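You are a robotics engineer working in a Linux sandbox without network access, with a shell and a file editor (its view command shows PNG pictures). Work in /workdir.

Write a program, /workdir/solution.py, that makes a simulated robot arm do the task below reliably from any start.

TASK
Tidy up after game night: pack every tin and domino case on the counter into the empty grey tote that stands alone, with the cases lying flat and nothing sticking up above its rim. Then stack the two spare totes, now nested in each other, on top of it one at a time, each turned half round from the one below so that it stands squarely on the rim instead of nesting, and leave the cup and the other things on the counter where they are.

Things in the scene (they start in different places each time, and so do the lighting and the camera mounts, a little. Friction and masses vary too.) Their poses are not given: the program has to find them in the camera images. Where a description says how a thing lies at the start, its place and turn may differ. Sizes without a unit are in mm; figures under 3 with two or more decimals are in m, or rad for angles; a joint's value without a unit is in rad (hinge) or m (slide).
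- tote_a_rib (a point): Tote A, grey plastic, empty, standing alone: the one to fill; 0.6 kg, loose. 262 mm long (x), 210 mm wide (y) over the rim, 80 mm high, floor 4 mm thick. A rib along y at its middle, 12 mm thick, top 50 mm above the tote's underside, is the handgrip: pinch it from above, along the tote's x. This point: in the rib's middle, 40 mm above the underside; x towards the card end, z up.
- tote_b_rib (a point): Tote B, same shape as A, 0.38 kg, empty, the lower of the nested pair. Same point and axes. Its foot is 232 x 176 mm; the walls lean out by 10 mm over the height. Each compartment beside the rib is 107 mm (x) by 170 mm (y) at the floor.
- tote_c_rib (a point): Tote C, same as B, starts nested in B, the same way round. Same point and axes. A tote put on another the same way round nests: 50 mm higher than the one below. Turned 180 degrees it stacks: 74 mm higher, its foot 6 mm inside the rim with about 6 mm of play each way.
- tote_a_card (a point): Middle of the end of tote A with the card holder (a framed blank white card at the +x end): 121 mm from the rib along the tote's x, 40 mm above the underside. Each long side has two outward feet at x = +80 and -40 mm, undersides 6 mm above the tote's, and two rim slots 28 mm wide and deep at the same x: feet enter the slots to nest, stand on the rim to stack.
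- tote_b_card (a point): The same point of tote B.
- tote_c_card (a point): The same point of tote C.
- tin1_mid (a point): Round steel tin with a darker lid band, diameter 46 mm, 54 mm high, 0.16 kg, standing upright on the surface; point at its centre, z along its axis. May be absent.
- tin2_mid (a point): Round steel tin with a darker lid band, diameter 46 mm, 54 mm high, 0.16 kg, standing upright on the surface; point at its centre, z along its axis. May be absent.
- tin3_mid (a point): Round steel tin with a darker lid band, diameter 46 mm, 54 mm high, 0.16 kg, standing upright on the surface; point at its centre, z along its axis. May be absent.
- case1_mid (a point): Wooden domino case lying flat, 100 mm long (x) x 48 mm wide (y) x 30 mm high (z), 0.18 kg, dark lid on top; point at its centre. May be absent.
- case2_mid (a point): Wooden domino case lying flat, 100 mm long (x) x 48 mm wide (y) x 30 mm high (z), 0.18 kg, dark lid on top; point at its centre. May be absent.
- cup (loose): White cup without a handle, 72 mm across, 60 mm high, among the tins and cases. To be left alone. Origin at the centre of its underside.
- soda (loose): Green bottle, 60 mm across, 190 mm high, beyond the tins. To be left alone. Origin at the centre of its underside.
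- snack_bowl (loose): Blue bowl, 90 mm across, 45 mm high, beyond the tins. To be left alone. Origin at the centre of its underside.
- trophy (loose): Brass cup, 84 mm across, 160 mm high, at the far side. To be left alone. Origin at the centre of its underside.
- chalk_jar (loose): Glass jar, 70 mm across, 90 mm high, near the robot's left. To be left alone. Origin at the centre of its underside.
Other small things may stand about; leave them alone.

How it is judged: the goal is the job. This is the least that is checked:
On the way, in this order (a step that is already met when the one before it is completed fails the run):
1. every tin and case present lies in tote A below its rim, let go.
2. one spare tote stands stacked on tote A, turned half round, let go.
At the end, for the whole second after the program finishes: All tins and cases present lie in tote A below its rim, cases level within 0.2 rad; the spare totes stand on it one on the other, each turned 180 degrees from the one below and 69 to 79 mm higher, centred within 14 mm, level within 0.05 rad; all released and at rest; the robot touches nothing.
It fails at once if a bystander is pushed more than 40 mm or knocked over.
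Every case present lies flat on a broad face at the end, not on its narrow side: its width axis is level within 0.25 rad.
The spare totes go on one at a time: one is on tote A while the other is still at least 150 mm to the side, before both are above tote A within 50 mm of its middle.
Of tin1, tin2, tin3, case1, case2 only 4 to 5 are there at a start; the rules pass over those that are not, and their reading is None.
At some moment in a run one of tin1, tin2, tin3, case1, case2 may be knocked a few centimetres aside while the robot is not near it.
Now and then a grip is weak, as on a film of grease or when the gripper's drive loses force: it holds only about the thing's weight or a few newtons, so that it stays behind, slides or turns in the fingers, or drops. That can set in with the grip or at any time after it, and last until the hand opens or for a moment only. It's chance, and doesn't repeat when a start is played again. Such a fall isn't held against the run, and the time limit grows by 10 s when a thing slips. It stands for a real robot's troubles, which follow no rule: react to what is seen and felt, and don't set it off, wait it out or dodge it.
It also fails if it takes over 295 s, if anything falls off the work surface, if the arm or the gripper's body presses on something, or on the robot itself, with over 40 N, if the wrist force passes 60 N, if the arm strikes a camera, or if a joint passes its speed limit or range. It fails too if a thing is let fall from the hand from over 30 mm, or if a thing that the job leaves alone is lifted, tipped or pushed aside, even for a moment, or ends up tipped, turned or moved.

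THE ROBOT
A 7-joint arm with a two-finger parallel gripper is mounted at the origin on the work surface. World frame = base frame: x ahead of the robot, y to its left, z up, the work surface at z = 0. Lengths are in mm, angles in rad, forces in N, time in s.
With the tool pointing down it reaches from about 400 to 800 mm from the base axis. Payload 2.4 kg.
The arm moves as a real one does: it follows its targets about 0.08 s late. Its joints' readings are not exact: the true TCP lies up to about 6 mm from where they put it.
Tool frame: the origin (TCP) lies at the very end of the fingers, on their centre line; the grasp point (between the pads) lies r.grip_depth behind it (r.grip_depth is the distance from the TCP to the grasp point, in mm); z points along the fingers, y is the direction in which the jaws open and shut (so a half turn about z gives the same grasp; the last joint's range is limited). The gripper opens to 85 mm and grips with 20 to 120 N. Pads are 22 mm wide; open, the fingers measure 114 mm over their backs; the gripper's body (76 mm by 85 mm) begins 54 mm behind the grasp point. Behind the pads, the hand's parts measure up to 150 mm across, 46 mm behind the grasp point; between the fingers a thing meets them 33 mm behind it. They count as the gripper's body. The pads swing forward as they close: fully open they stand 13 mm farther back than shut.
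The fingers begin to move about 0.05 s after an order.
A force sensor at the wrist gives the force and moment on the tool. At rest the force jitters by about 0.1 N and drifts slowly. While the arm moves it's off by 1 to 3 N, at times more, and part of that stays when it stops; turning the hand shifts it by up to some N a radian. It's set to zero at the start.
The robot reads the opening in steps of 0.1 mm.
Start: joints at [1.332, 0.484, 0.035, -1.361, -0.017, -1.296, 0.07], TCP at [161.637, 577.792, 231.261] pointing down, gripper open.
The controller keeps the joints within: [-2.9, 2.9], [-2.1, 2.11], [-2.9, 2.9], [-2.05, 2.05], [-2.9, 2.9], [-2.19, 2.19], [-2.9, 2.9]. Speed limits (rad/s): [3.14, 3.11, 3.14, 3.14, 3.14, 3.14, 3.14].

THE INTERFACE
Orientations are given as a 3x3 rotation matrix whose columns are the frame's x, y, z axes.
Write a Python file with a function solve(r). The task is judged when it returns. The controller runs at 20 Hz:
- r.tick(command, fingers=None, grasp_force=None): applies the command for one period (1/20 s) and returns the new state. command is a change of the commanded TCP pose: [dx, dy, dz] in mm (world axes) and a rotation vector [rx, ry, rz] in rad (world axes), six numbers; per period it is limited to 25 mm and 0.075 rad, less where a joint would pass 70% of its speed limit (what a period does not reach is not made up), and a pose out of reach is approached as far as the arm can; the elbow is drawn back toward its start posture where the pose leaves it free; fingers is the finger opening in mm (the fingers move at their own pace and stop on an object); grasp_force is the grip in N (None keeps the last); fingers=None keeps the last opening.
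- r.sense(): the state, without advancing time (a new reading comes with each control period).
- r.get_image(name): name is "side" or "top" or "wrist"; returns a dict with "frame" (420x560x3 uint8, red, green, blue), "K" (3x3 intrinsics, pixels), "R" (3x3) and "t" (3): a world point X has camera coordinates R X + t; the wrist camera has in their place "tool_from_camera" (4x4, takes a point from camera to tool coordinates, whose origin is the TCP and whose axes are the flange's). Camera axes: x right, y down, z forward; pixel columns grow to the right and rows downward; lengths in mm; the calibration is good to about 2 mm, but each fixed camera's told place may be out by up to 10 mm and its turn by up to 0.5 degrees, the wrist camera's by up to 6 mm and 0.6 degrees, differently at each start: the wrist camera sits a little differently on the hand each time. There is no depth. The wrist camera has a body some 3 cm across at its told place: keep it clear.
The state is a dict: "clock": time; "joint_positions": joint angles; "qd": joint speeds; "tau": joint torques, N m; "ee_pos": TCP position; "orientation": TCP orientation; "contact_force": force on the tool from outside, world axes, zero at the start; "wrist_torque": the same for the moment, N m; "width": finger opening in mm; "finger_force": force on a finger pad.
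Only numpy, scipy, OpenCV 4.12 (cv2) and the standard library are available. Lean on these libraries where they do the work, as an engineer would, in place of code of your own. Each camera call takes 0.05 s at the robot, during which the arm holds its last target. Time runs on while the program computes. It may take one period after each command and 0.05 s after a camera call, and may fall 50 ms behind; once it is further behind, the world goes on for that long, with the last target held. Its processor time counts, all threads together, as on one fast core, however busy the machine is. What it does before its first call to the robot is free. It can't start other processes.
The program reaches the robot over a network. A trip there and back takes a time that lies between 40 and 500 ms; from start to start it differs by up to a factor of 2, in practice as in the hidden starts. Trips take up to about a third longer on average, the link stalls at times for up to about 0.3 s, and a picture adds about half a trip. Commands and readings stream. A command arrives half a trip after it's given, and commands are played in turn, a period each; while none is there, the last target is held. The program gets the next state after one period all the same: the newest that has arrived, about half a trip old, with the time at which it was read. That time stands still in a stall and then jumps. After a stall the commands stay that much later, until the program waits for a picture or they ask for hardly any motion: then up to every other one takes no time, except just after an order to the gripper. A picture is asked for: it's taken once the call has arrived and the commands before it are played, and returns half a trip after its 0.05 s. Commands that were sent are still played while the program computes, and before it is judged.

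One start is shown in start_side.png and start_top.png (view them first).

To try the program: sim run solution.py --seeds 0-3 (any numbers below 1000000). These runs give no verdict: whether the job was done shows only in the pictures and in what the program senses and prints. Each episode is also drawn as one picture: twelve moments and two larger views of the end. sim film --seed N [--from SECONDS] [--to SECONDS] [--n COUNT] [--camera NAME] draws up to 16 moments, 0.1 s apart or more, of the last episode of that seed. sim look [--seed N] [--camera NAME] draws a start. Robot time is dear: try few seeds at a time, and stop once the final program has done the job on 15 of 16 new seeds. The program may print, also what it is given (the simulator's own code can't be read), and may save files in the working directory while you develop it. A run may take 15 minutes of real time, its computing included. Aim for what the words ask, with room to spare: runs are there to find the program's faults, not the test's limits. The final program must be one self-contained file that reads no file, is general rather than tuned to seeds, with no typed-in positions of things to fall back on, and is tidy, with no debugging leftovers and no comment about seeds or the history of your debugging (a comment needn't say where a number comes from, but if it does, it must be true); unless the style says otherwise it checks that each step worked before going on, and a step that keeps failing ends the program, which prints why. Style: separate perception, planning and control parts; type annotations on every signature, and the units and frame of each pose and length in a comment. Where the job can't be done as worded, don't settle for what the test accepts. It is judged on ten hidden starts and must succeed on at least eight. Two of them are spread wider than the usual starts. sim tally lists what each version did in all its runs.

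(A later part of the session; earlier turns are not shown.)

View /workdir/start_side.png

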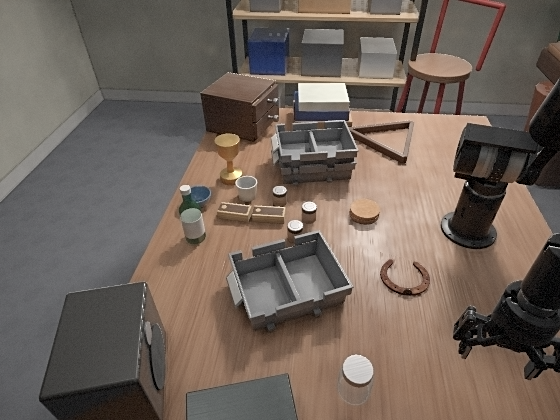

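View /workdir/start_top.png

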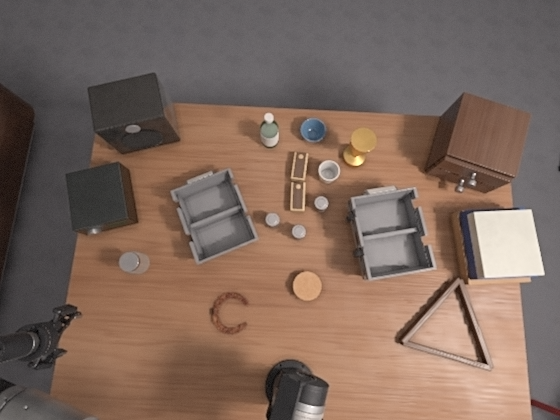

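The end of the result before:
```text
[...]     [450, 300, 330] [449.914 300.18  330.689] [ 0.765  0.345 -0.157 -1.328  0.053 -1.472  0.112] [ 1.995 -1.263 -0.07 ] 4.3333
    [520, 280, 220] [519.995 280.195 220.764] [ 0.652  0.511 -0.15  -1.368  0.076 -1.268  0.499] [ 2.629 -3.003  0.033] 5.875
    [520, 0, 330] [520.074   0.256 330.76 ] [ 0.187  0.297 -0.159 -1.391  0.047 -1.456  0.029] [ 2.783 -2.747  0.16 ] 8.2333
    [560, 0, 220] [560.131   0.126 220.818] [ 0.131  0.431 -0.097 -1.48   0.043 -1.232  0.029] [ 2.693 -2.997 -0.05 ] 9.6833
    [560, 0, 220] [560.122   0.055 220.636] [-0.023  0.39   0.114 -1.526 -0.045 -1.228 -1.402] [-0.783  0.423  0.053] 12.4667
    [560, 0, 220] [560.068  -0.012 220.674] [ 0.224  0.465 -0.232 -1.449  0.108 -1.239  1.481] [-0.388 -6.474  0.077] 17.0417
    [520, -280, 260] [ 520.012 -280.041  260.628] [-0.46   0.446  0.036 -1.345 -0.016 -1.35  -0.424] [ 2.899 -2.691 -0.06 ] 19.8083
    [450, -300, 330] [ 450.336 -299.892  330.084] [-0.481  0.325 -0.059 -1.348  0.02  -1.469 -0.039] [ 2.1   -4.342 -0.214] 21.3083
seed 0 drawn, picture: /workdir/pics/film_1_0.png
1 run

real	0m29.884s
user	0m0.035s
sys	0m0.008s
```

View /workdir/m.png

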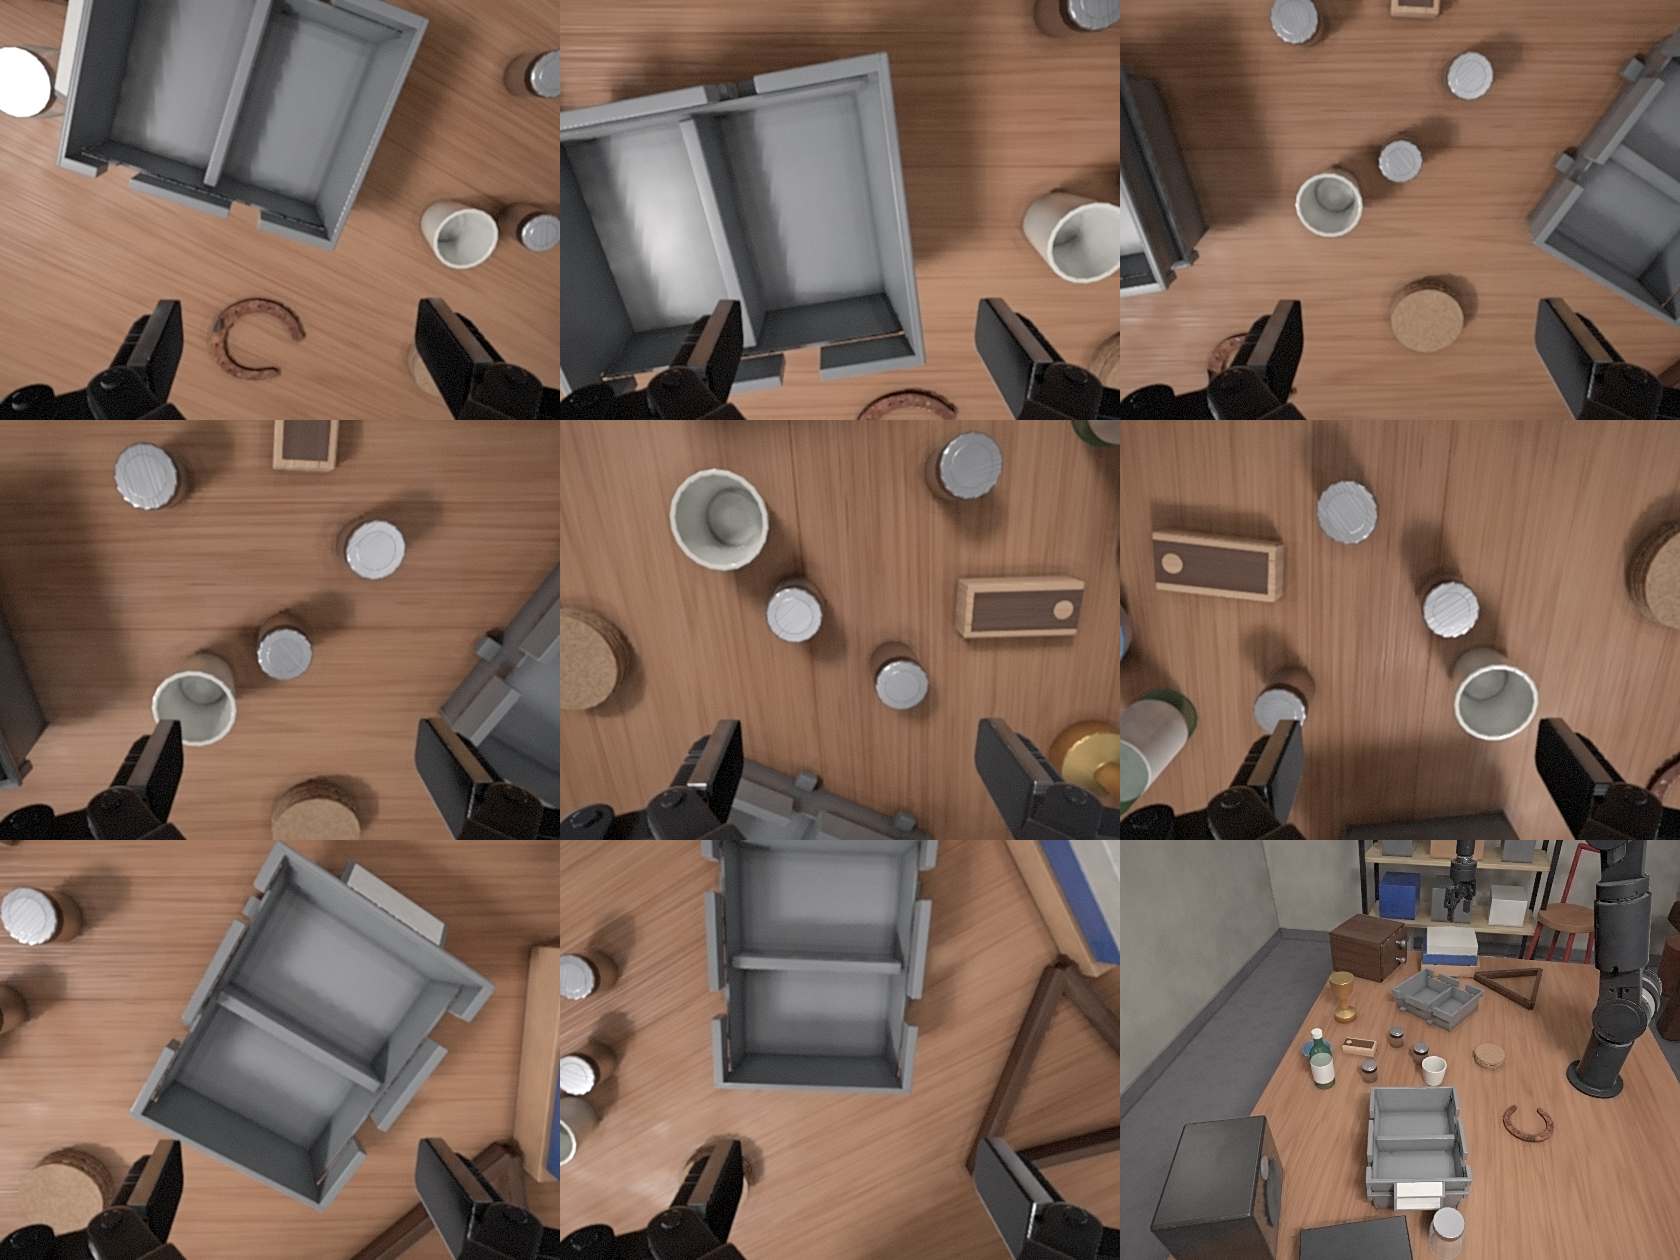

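```bash
cd /workdir; cat > a0.py <<'E'
import pickle,numpy as np,cv2
D=pickle.load(open('d/p0.pkl','rb'))
def cam(im,s):
    T=np.eye(4);T[:3,:3]=s['orientation'];T[:3,3]=s['ee_pos']
    return im['K']@np.linalg.inv(T@im['tool_from_camera'])[:3]
def bp(P,uv,z):
    H=np.c_[P[:,0],P[:,1],P[:,2]*z+P[:,3]];q=np.linalg.solve(H,[*uv,1]);return q[:2]/q[2]
im,s=D['w'][6];P=cam(im,s)
c=np.array([bp(P,u,80) for u in[(279,0),(494,148),(322,367),(131,273)]]);print(c,np.linalg.norm(c-np.roll(c,1,0),axis=1))
cv2.imwrite('m.png',cv2.resize(im['frame'][:,60:,::-1],None,fx=3.2,fy=3.2,interpolation=cv2.INTER_CUBIC))
a=cv2.resize(D['w'][4][0]['frame'][...,::-1],None,fx=3,fy=3,interpolation=cv2.INTER_CUBIC)
b=cv2.resize(D['side2']['frame'][110:390,160:400,::-1],None,fx=4.5,fy=4.5,interpolation=cv2.INTER_CUBIC)
cv2.imwrite('m2.png',a);cv2.imwrite('m3.png',b)
np.set_printoptions(precision=2,suppress=True,linewidth=200)
for p,s in D['log'][75:125]:print(round(s['clock'],3),s['ee_pos']-p,s['contact_force'],s['wrist_torque'])
E
python3 a0.py
```

View /workdir/m.png

View /workdir/m2.png

View /workdir/m3.png

```text
[[ 654.1344877  -277.94601172]
 [ 547.10458663 -451.83281788]
 [ 334.16881024 -321.63069525]
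 [ 435.21022439 -146.9828271 ]] [255.1062304  204.18624116 249.58813594 201.77027834]
4.283 [-0.07  0.27  0.69] [ 2.14 -1.28 -0.32] [-0.04 -0.07 -0.03]
4.333 [-0.09  0.18  0.69] [ 2.   -1.26 -0.07] [-0.04 -0.07 -0.01]
4.567 [-1.2   0.31  2.28] [ 2.14 -1.3  -0.11] [-0.04 -0.07 -0.02]
4.625 [-4.17  1.14  6.98] [ 1.89 -1.39 -0.14] [-0.04 -0.06 -0.01]
4.675 [-8.68  2.52 14.45] [ 1.73 -1.3  -0.08] [-0.03 -0.05 -0.02]
4.717 [-14.02   4.21  23.8 ] [ 1.28 -1.35  1.08] [-0.03 -0.03 -0.01]
4.767 [-18.79   5.96  32.69] [ 0.68 -2.45  1.57] [-0.05 -0.02 -0.01]
4.817 [-23.15   7.73  39.76] [ 1.74 -1.57  0.64] [-0.04 -0.04 -0.01]
4.867 [-26.58   9.25  44.75] [ 1.89 -1.79  1.45] [-0.04 -0.02 -0.02]
4.925 [-26.73   9.48  44.89] [ 2.17 -1.42  1.52] [-0.04 -0.05 -0.02]
4.967 [-27.59   9.54  46.03] [ 2.75 -1.86  1.16] [-0.06 -0.06 -0.02]
5.017 [-25.59   8.62  42.38] [ 3.25 -3.03 -0.2 ] [-0.06 -0.08 -0.02]
5.067 [-22.12   7.24  36.29] [ 2.95 -3.23 -1.92] [-0.08 -0.09 -0.03]
5.117 [-17.4    5.51  28.16] [ 1.79 -2.46 -1.15] [-0.09 -0.11 -0.03]
5.175 [-10.69   3.17  16.77] [ 2.76 -4.61 -1.75] [-0.1  -0.13 -0.03]
5.225 [-5.69  1.28  7.95] [ 4.17 -3.92 -1.29] [-0.11 -0.13 -0.04]
5.275 [-2.36 -0.14  1.97] [ 3.03 -3.33 -1.73] [-0.08 -0.12 -0.04]
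5.325 [-0.43 -1.38 -0.6 ] [ 3.14 -3.24 -1.73] [-0.12 -0.12 -0.03]
5.367 [ 0.15 -1.44 -0.69] [ 3.08 -3.14  0.31] [-0.12 -0.12 -0.03]
5.417 [ 0.2  -0.71 -0.19] [ 2.48 -2.62 -0.37] [-0.09 -0.09 -0.04]
5.467 [ 0.16 -0.08  0.54] [ 2.41 -2.77  0.16] [-0.09 -0.09 -0.03]
5.517 [0.05 0.36 1.06] [ 2.27 -3.09  0.31] [-0.1  -0.09 -0.03]
5.575 [-0.05  0.56  1.32] [ 2.62 -2.76 -0.22] [-0.1  -0.09 -0.04]
5.617 [-0.08  0.55  1.33] [ 2.47 -2.75  0.2 ] [-0.09 -0.09 -0.03]
5.675 [-0.09  0.47  1.2 ] [ 2.9  -2.85  0.09] [-0.09 -0.09 -0.03]
5.725 [-0.08  0.38  1.06] [ 2.73 -3.04  0.09] [-0.1  -0.09 -0.03]
5.758 [-0.06  0.33  0.97] [ 2.74 -2.98 -0.12] [-0.1  -0.09 -0.03]
5.825 [-0.03  0.24  0.83] [ 2.62 -2.93 -0.14] [-0.1  -0.08 -0.03]
5.875 [-0.01  0.19  0.76] [ 2.63 -3.    0.03] [-0.09 -0.09 -0.03]
6.1 [0.   0.93 0.38] [ 2.65 -2.49  0.11] [-0.09 -0.09 -0.03]
6.15 [ 0.02  3.19 -0.51] [ 2.81 -2.89 -0.17] [-0.09 -0.1  -0.03]
6.2 [ 0.08  6.82 -1.97] [ 2.61 -2.58  0.01] [-0.08 -0.08 -0.03]
6.25 [ 0.14 11.25 -3.87] [ 2.33 -2.49 -0.11] [-0.07 -0.09 -0.03]
6.3 [ 0.13 16.1  -5.89] [ 2.05 -2.63 -0.22] [-0.04 -0.07 -0.03]
6.342 [ 0.22 21.46 -8.02] [ 2.44 -2.22 -0.24] [-0.04 -0.1  -0.04]
6.392 [ 0.13 25.79 -9.74] [ 2.48 -2.37 -0.45] [-0.05 -0.08 -0.04]
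6.442 [ -0.02  29.71 -11.19] [ 2.15 -2.24 -0.81] [-0.07 -0.08 -0.03]
6.5 [ -0.28  32.38 -11.93] [ 1.58 -2.36 -0.71] [-0.06 -0.08 -0.03]
6.55 [ -0.39  35.67 -12.98] [ 1.46 -3.07 -0.53] [-0.05 -0.07 -0.03]
6.6 [ -0.3   38.13 -13.85] [ 2.11 -2.98 -0.46] [-0.07 -0.08 -0.03]
6.642 [ -0.13  42.56 -15.53] [ 3.01 -3.22  0.17] [-0.1  -0.08 -0.03]
6.7 [ -0.04  43.6  -15.86] [ 4.03 -2.48  0.59] [-0.06 -0.1  -0.03]
6.75 [ -0.09  45.58 -16.64] [ 2.78 -2.71  0.05] [-0.06 -0.08 -0.03]
6.792 [ -0.11  48.98 -17.99] [ 2.55 -3.   -0.48] [-0.07 -0.09 -0.03]
6.833 [ -0.11  51.89 -19.11] [ 3.   -3.19  0.49] [-0.08 -0.09 -0.03]
6.892 [ -0.07  49.47 -18.09] [ 2.69 -3.23  1.4 ] [-0.08 -0.09 -0.03]
6.942 [ -0.05  48.92 -17.81] [ 2.57 -2.51  0.51] [-0.09 -0.09 -0.03]
6.983 [ -0.04  50.32 -18.32] [ 2.94 -2.73  0.64] [-0.1  -0.1  -0.03]
7.05 [ -0.56  43.7  -16.29] [ 2.66 -3.67  0.73] [-0.11 -0.08 -0.03]
7.092 [ -1.    43.91 -16.85] [ 1.92 -2.51  0.62] [-0.1  -0.08 -0.03]
```

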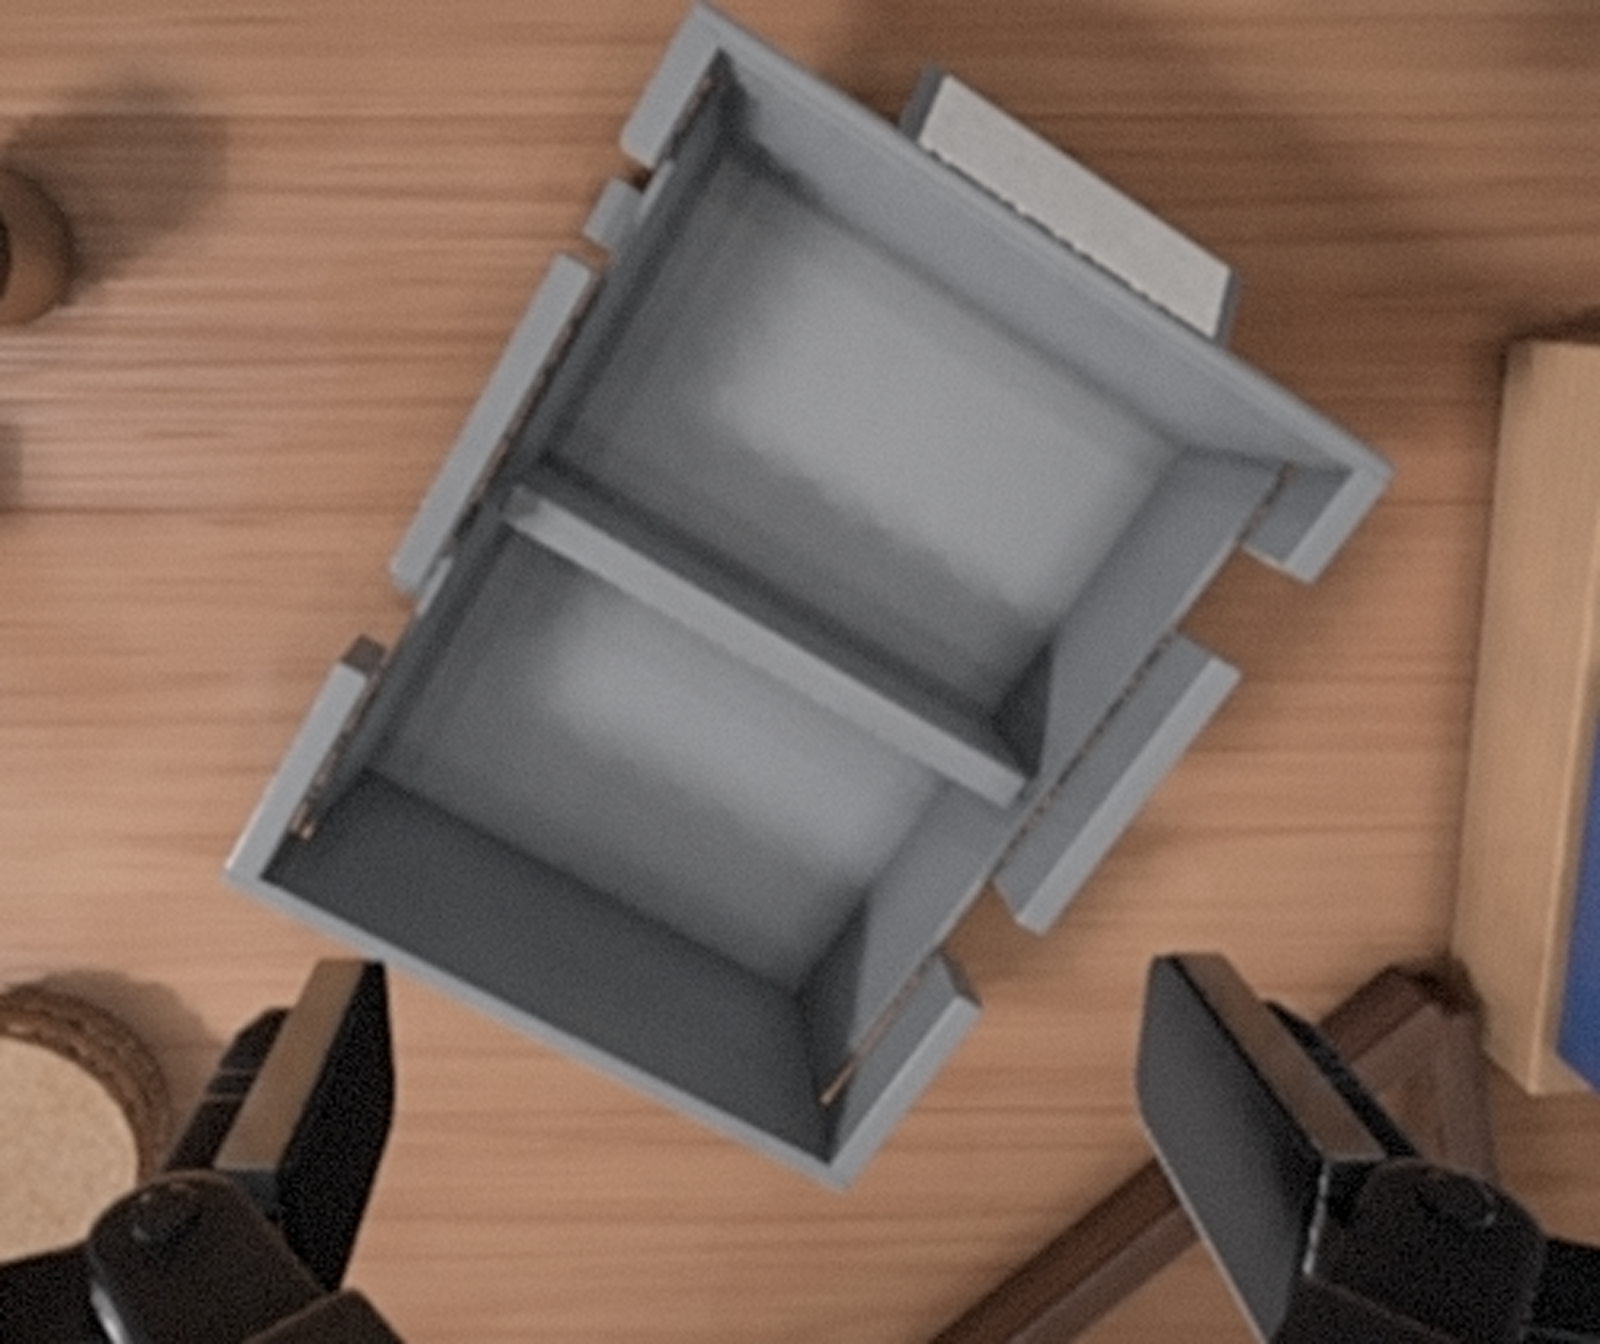

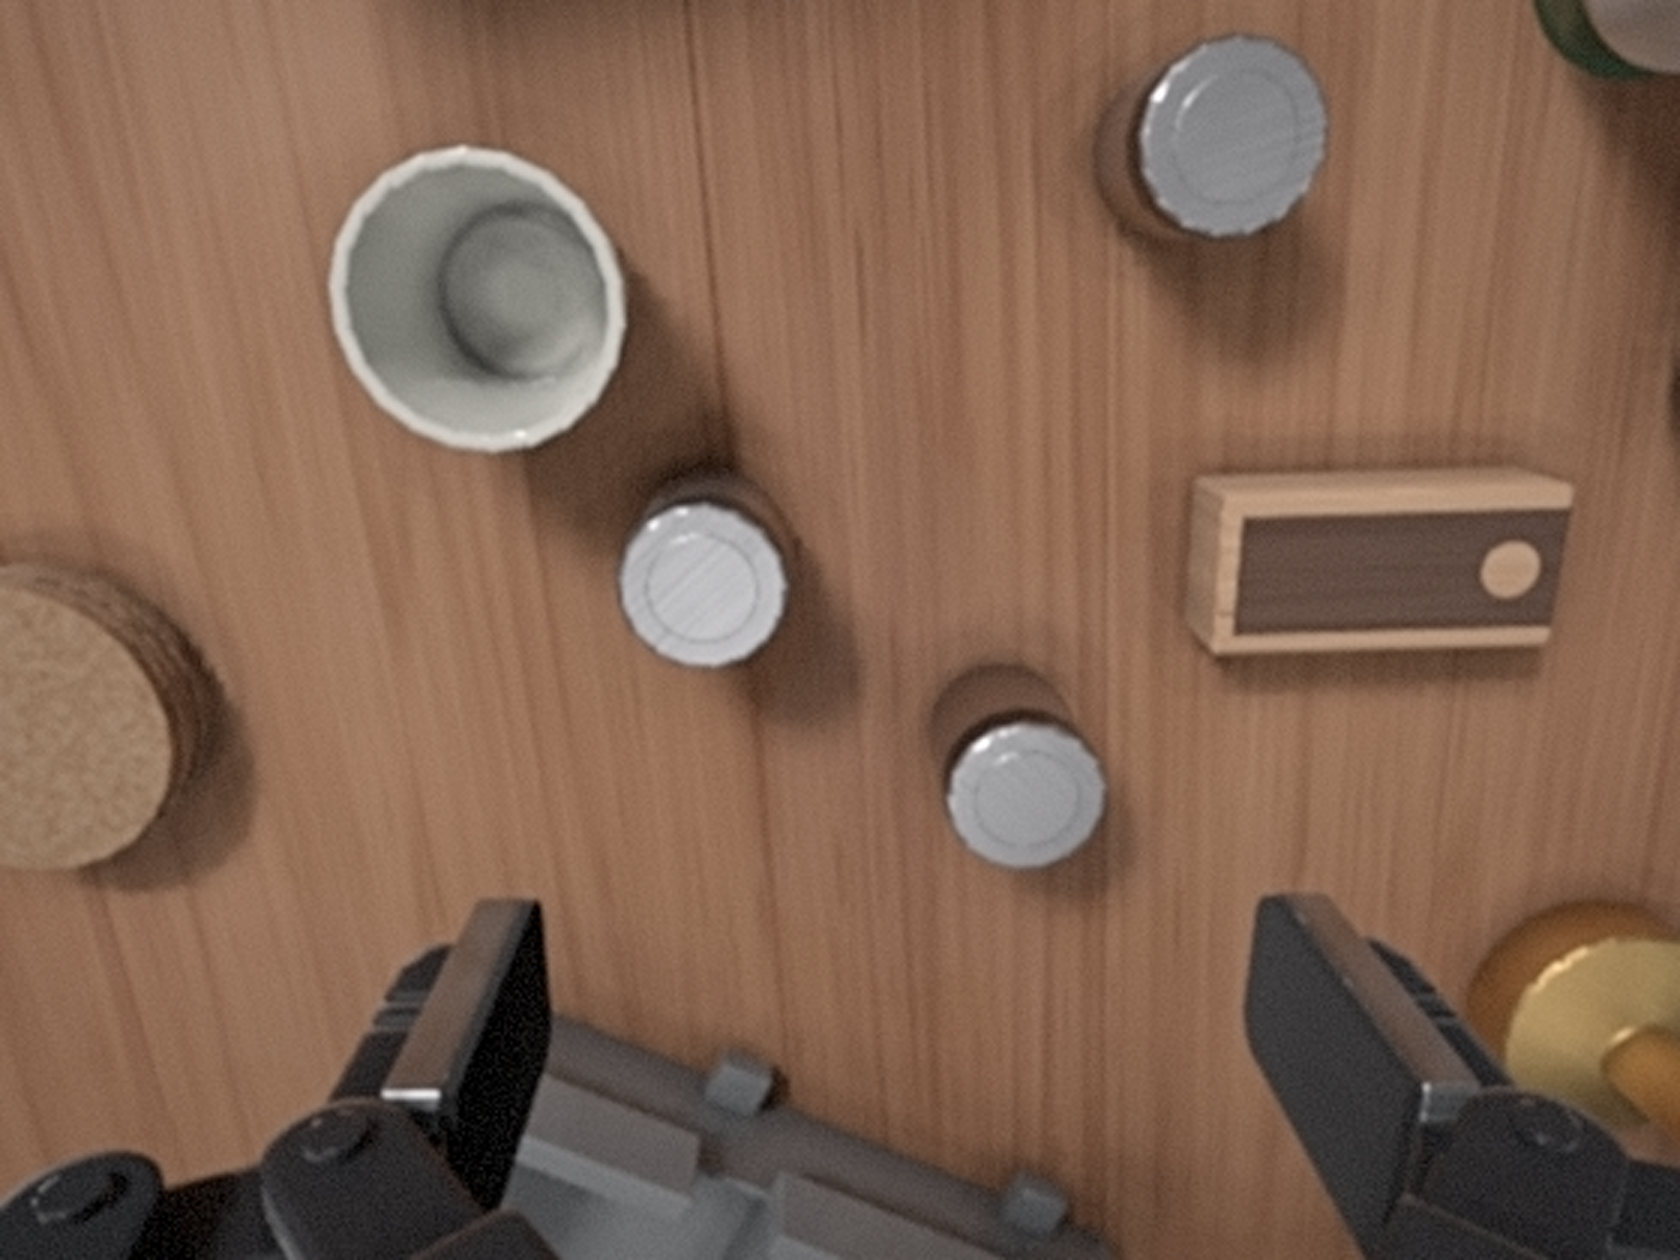

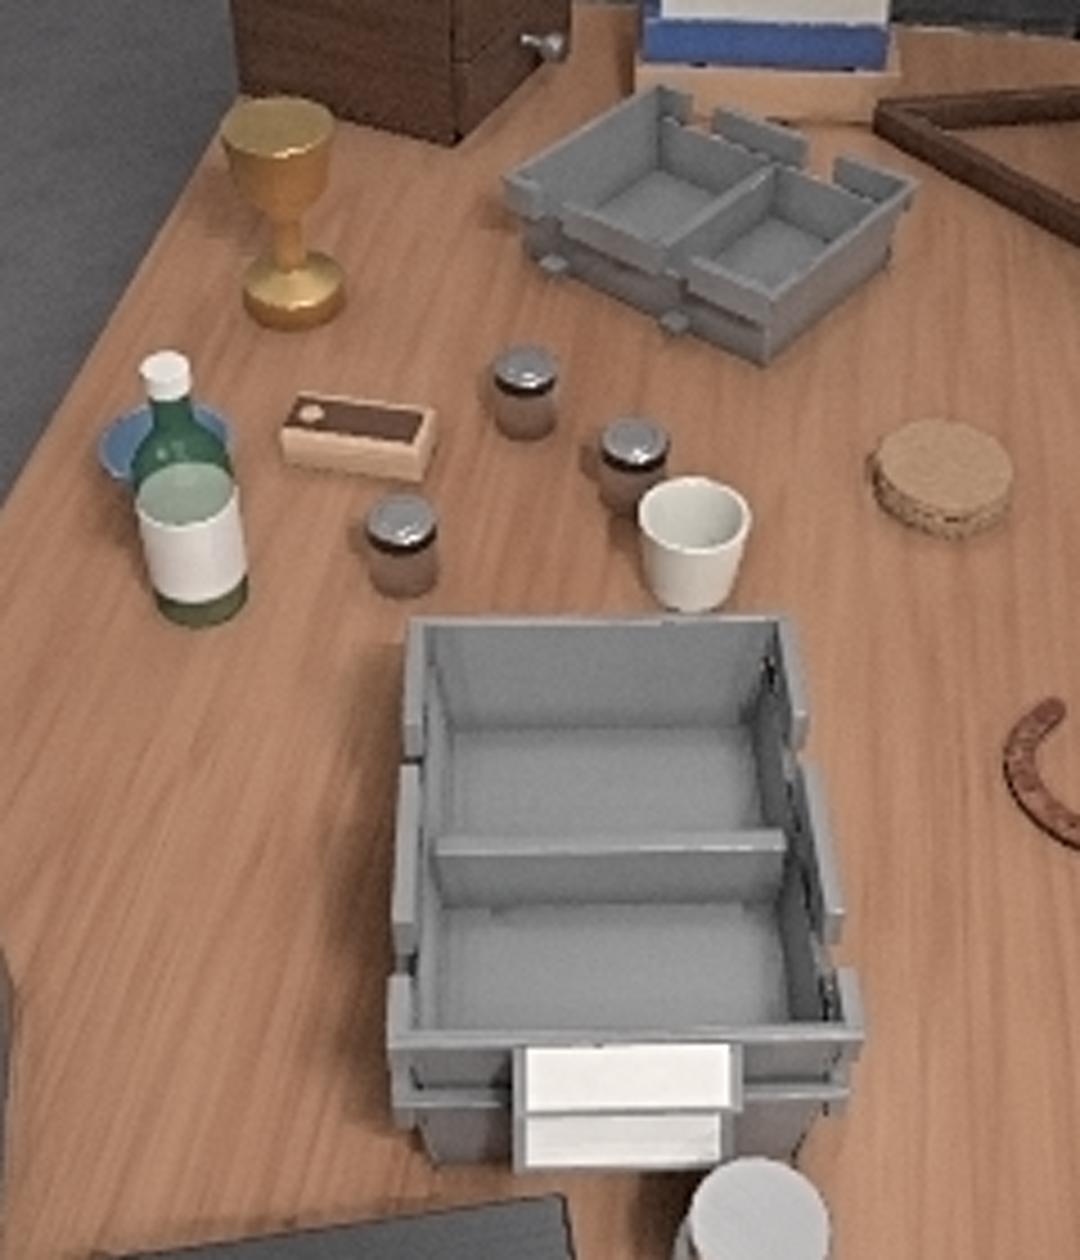

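```bash
cd /workdir; cat > a1.py <<'E'
import pickle,numpy as np,cv2
from scipy.spatial.transform import Rotation as Ro
from scipy.optimize import least_squares
np.set_printoptions(precision=3,suppress=True,linewidth=200)
D=pickle.load(open('d/p0.pkl','rb'))
def TT(v):
    T=np.eye(4);T[:3,:3]=Ro.from_rotvec(v[3:]).as_matrix();T[:3,3]=v[:3];return T
# SIFT bundle on the table plane
W=D['w'];sift=cv2.SIFT_create(contrastThreshold=.005)
def seg(a,b,st=6):
    a=np.array(a,float);b=np.array(b,float);L=np.linalg.norm(b-a);n=max(int(L/st),1)
    u=(np.arange(n)+.5)/n;return np.c_[a+u[:,None]*(b-a),np.tile((b-a)/L,(n,1))]
S=[]
for s in(1,-1):
    S+=[seg((131*s,-103,80),(131*s,103,80))]+[seg((a,105*s,80),(b,105*s,80)) for a,b in((-129,-56),(-24,64),(96,129))]+[seg((6*s,-80,50),(6*s,80,50))]
M=np.vstack(S)
def tool(s):
    T=np.eye(4);T[:3,:3]=s['orientation'];T[:3,3]=s['ee_pos'];return T
def proj(i,x,X):
    im,s=W[i];C=np.linalg.inv(tool(s)@im['tool_from_camera']@TT(x[:6]))@TT(x[8:14] if i>5 else x[14:20])
    Y=X@C[:3,:3].T+C[:3,3];n=Y[:,:2]/Y[:,2:];n=n*(1+x[6])*(1+x[7]*(n**2).sum(1,keepdims=True));return n*im['K'][0,0]+im['K'][:2,2]
def bp(i,uv,z):
    im,s=W[i];P=im['K']@np.linalg.inv(tool(s)@im['tool_from_camera'])[:3]
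    H=np.c_[P[:,0],P[:,1],P[:,2]*z+P[:,3]];q=np.linalg.solve(H,[*uv,1]);return q[:2]/q[2]
a,b,c=[bp(0,u,130) for u in[(57,164),(333,250),(429,19)]];m=(a+c)/2;d=a-b
x=np.r_[np.zeros(8),493,-299,0,0,0,-.545,m,0,0,0,np.arctan2(d[1],d[0])];x[16]=50
for rad in(10,8,5,3,3):
    obs=[]
    for i in(0,1,6,7):
        lab=cv2.GaussianBlur(cv2.cvtColor(W[i][0]['frame'],cv2.COLOR_RGB2LAB).astype('f4')*np.float32([1,3,3]),(0,0),.8)
        u=proj(i,x,M[:,:3]);t=proj(i,x,M[:,:3]+M[:,3:])-u;t/=np.linalg.norm(t,axis=1)[:,None];n=t[:,::-1]*[1,-1]
        o=np.arange(-rad,rad+.01,.25);q=lambda o:cv2.remap(lab,(u[:,None]+n[:,None]*o[None,:,None]).astype('f4'),None,cv2.INTER_CUBIC)
        g=np.linalg.norm(q(o+.5)-q(o-.5),axis=2);k=g.argmax(1)
        ok=(g.max(1)>8)&(k>0)&(k<len(o)-1)&(u>rad+1).all(1)&(u<[558-rad,300]).all(1)
        obs.append((i,M[ok,:3],(u+n*o[k][:,None])[ok],n[ok]))
    f=lambda x:np.concatenate([((proj(i,x,X)-u)*n).sum(1) for i,X,u,n in obs]+[x[:3]/3,x[3:6]/.005])
    x=least_squares(f,x,loss='soft_l1',f_scale=.5,x_scale='jac').x;print(x,np.median(abs(f(x))))
out=[]
for i,z in((6,80),(6,50),(7,80),(1,80)):
    g=np.stack(np.meshgrid(np.arange(-150,180,.4),np.arange(125,-125,-.4)),-1);X=np.c_[g.reshape(-1,2),np.full(g.size//2,z)]
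    im=cv2.remap(W[i][0]['frame'],proj(i,x,X).reshape(g.shape).astype('f4'),None,cv2.INTER_CUBIC)[...,::-1].copy()
    for a in range(-150,180,10):
        for b in range(-120,125,10):cv2.circle(im,(int((a+150)*2.5),int((125-b)*2.5)),1,(0,0,255) if a%50==0 or b%50==0 else (0,255,0),-1)
    out.append(im)
cv2.imwrite('m.png',np.vstack([np.hstack(out[:2]),np.hstack(out[2:])]))
# kinematics
L=[s for p,s in D['log']][::4]
def fk(q,p,sg):
    T=np.eye(4)
    for j,ax in enumerate('zyzyzyz'):
        A=np.eye(4);A[:3,:3]=Ro.from_euler(ax,q[j]*sg[j]).as_matrix();A[:3,3]=p[3*j:3*j+3];T=T@A
    return T@TT(np.r_[p[21:24],0,0,0])
for sg in([1,1,1,-1,1,-1,1],):
    f=lambda p:np.concatenate([fk(s['joint_positions'],p,sg)[:3,3]-s['ee_pos'] for s in L]+[p*1e-4])
    p=least_squares(f,np.zeros(24)).x;print(p.reshape(-1,3),abs(f(p)).max(),fk(L[50]['joint_positions'],p,sg)[:3,:3].T@L[50]['orientation'])
E
python3 a1.py
```

View /workdir/m.png

```text
[   5.303   15.394    0.537    0.001   -0.       0.001   -0.117    0.024  485.048 -306.796   30.919   -0.043    0.013   -0.543  480.954  351.456   87.083   -0.138    0.14     1.738] 0.7206440051171767
[   1.89     9.335    0.546   -0.02     0.001    0.002   -0.138   -0.008  484.906 -304.691   40.304   -0.065    0.046   -0.54   483.308  356.334   91.68    -0.11     0.144    1.732] 0.6990357510469654
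[   1.172    7.467    0.542   -0.024    0.       0.002   -0.138   -0.018  485.299 -304.203   40.582   -0.069    0.048   -0.54   484.275  357.811   91.05    -0.1      0.14     1.732] 0.6555926064404713
[   1.5      7.474    0.526   -0.024   -0.001    0.002   -0.136   -0.02   484.088 -304.556   40.352   -0.085    0.068   -0.542  483.985  358.039   90.852   -0.094    0.142    1.733] 0.5465772739316126
[   2.034    7.537    0.521   -0.024   -0.003    0.004   -0.136   -0.025  484.016 -304.462   40.782   -0.085    0.07    -0.543  483.953  358.167   91.337   -0.086    0.142    1.735] 0.527829447322562
[[  0.     -0.    133.786]
 [ -0.     38.199 133.786]
 [  0.     38.201 219.93 ]
 [ -0.    -32.2   219.93 ]
 [ -0.    -32.2   203.295]
 [  0.    -23.151 203.295]
 [ -0.    -23.149 157.155]
 [ -0.     -0.    157.156]] 0.02199300929905834 [[-1.    -0.001  0.   ]
 [ 0.001 -1.     0.   ]
 [ 0.     0.     1.   ]]
```

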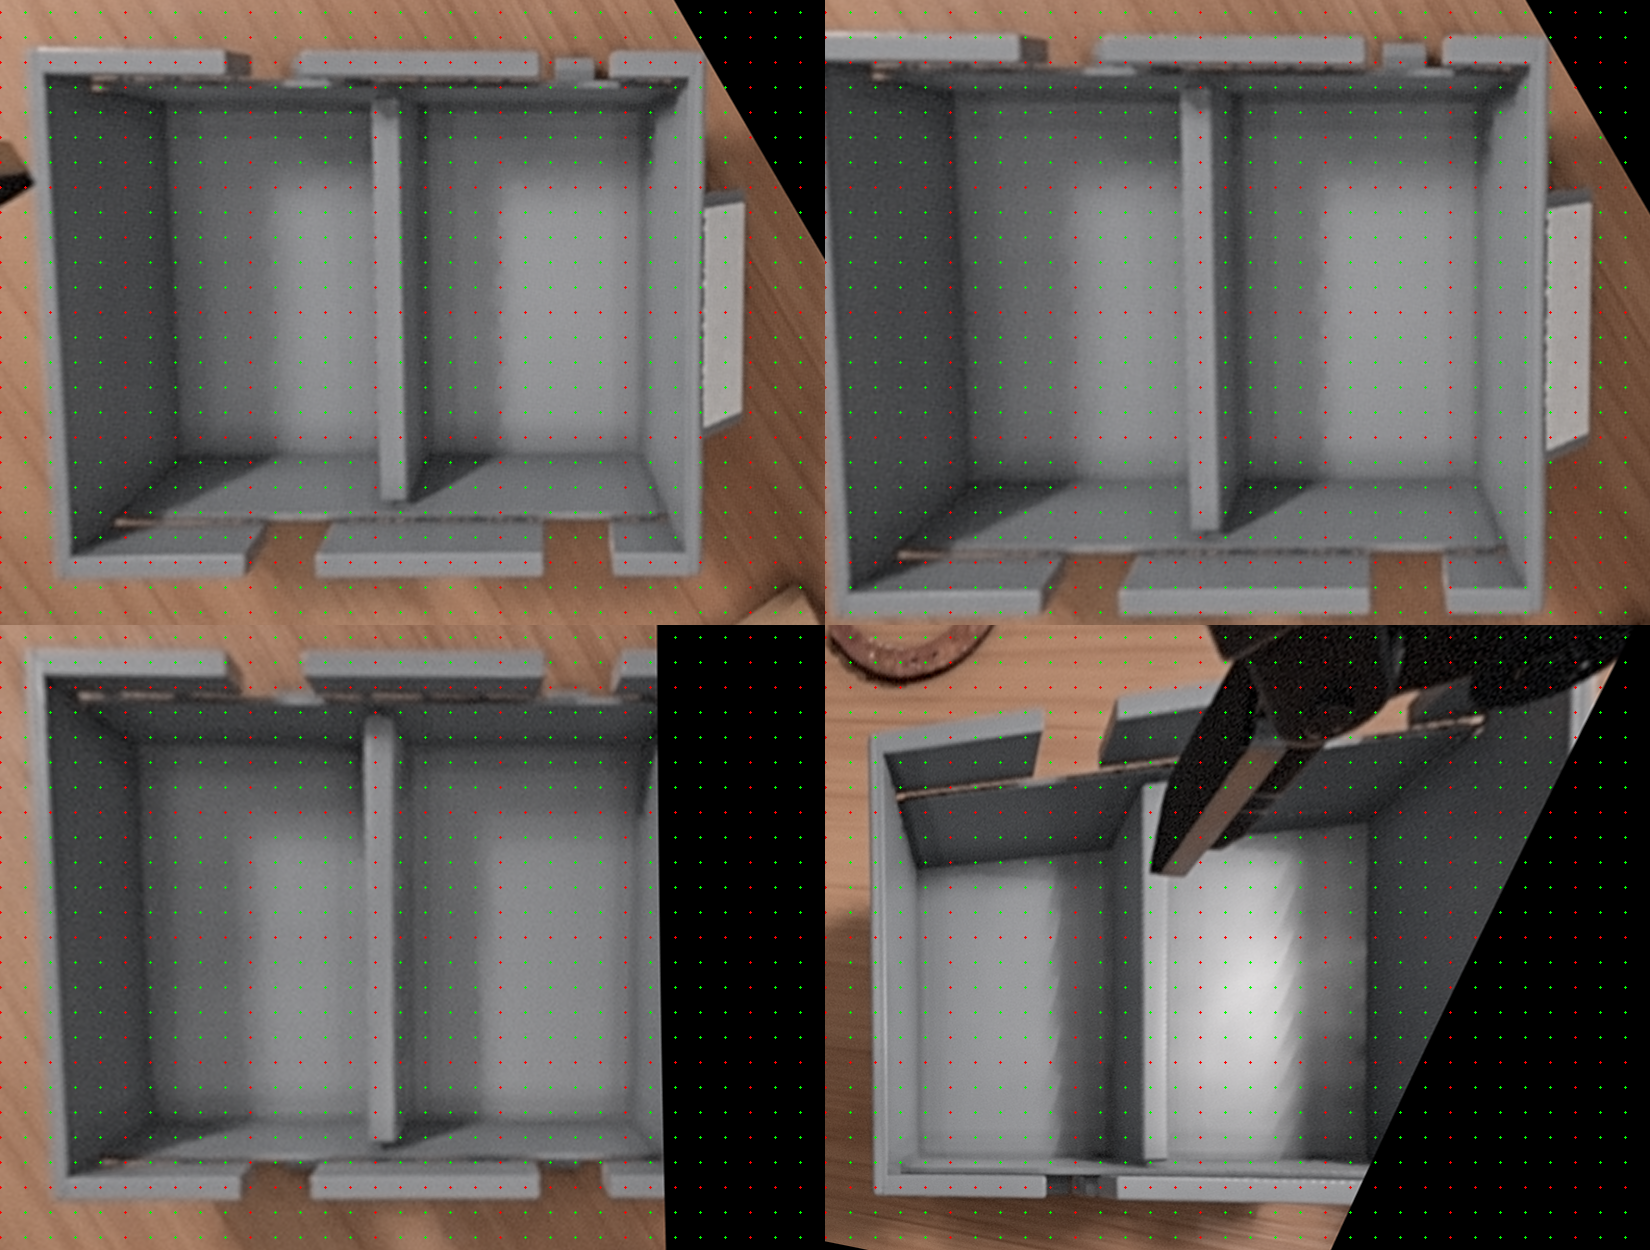

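```bash
cd /workdir; python3 - <<'E'
s=open('a1.py').read()
a=s.index('def seg');b=s.index('def tool')
s=s[:a]+'''def seg(a,b,nn,ch,st=6):
    a=np.array(a,float);b=np.array(b,float);L=np.linalg.norm(b-a);n=max(int(L/st),1)
    u=(np.arange(n)+.5)/n;return np.c_[a+u[:,None]*(b-a),np.tile(np.r_[(b-a)/L,nn,ch],(n,1))]
S=[]
for s in(1,-1):
    S+=[seg((131*s,-103,80),(131*s,-55 if s>0 else 55,80),(s,0,0),1),seg((131*s,55,80),(131*s,103,80),(s,0,0),1)]+[seg((a,105*s,80),(b,105*s,80),(0,s,0),1) for a,b in((-129,-56),(-24,64),(96,129))]+[seg((6*s,-80,50),(6*s,80,50),(-s,0,0),0)]
M=np.vstack(S)
'''+s[b:]
s=s.replace("lab=cv2.GaussianBlur(cv2.cvtColor(W[i][0]['frame'],cv2.COLOR_RGB2LAB).astype('f4')*np.float32([1,3,3]),(0,0),.8)","F=W[i][0]['frame'].astype('f4');lab=cv2.GaussianBlur(np.dstack([F.mean(2),F[...,0]-F[...,2]]),(0,0),.8)")
s=s.replace("M[:,3:])-u","M[:,3:6])-u").replace("n=t[:,::-1]*[1,-1]","n=t[:,::-1]*[1,-1];n*=np.sign((n*(proj(i,x,M[:,:3]+M[:,6:9])-u)).sum(1))[:,None]")
s=s.replace("g=np.linalg.norm(q(o+.5)-q(o-.5),axis=2)","g=(q(o+.5)-q(o-.5))[np.arange(len(M)),:,M[:,9].astype(int)]").replace("g.max(1)>8","g.max(1)>4")
s=s[:s.index('# kinem')]
open('a1.py','w').write(s)
E
python3 a1.py
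```

View /workdir/m.png

```text
[  -1.294   -3.056   -0.465    0.002    0.006    0.01    -0.003   -0.003  494.671 -300.83    -2.732   -0.001   -0.016   -0.548  493.271  367.107   45.731   -0.005   -0.001    1.739] 0.422139298516397
[  -1.378   -3.173   -0.468    0.003    0.006    0.01     0.001    0.001  494.721 -300.992   -4.468   -0.004   -0.02    -0.548  493.609  367.114   44.516   -0.01    -0.004    1.739] 0.4577927137282568
[  -0.969   -3.371   -0.473    0.002    0.006    0.011    0.003    0.003  494.435 -301.039   -4.998   -0.004   -0.017   -0.549  493.631  366.821   44.094   -0.011   -0.003    1.739] 0.467157516722768
[  -1.098   -3.329   -0.472    0.003    0.006    0.011    0.003    0.     494.549 -300.924   -4.978   -0.002   -0.018   -0.549  493.668  366.887   44.224   -0.011   -0.003    1.739] 0.4799648478288058
[  -1.045   -3.417   -0.474    0.002    0.006    0.011    0.003    0.001  494.487 -301.009   -5.037   -0.003   -0.017   -0.549  493.837  366.912   44.215   -0.012   -0.005    1.739] 0.47740441837353964
```

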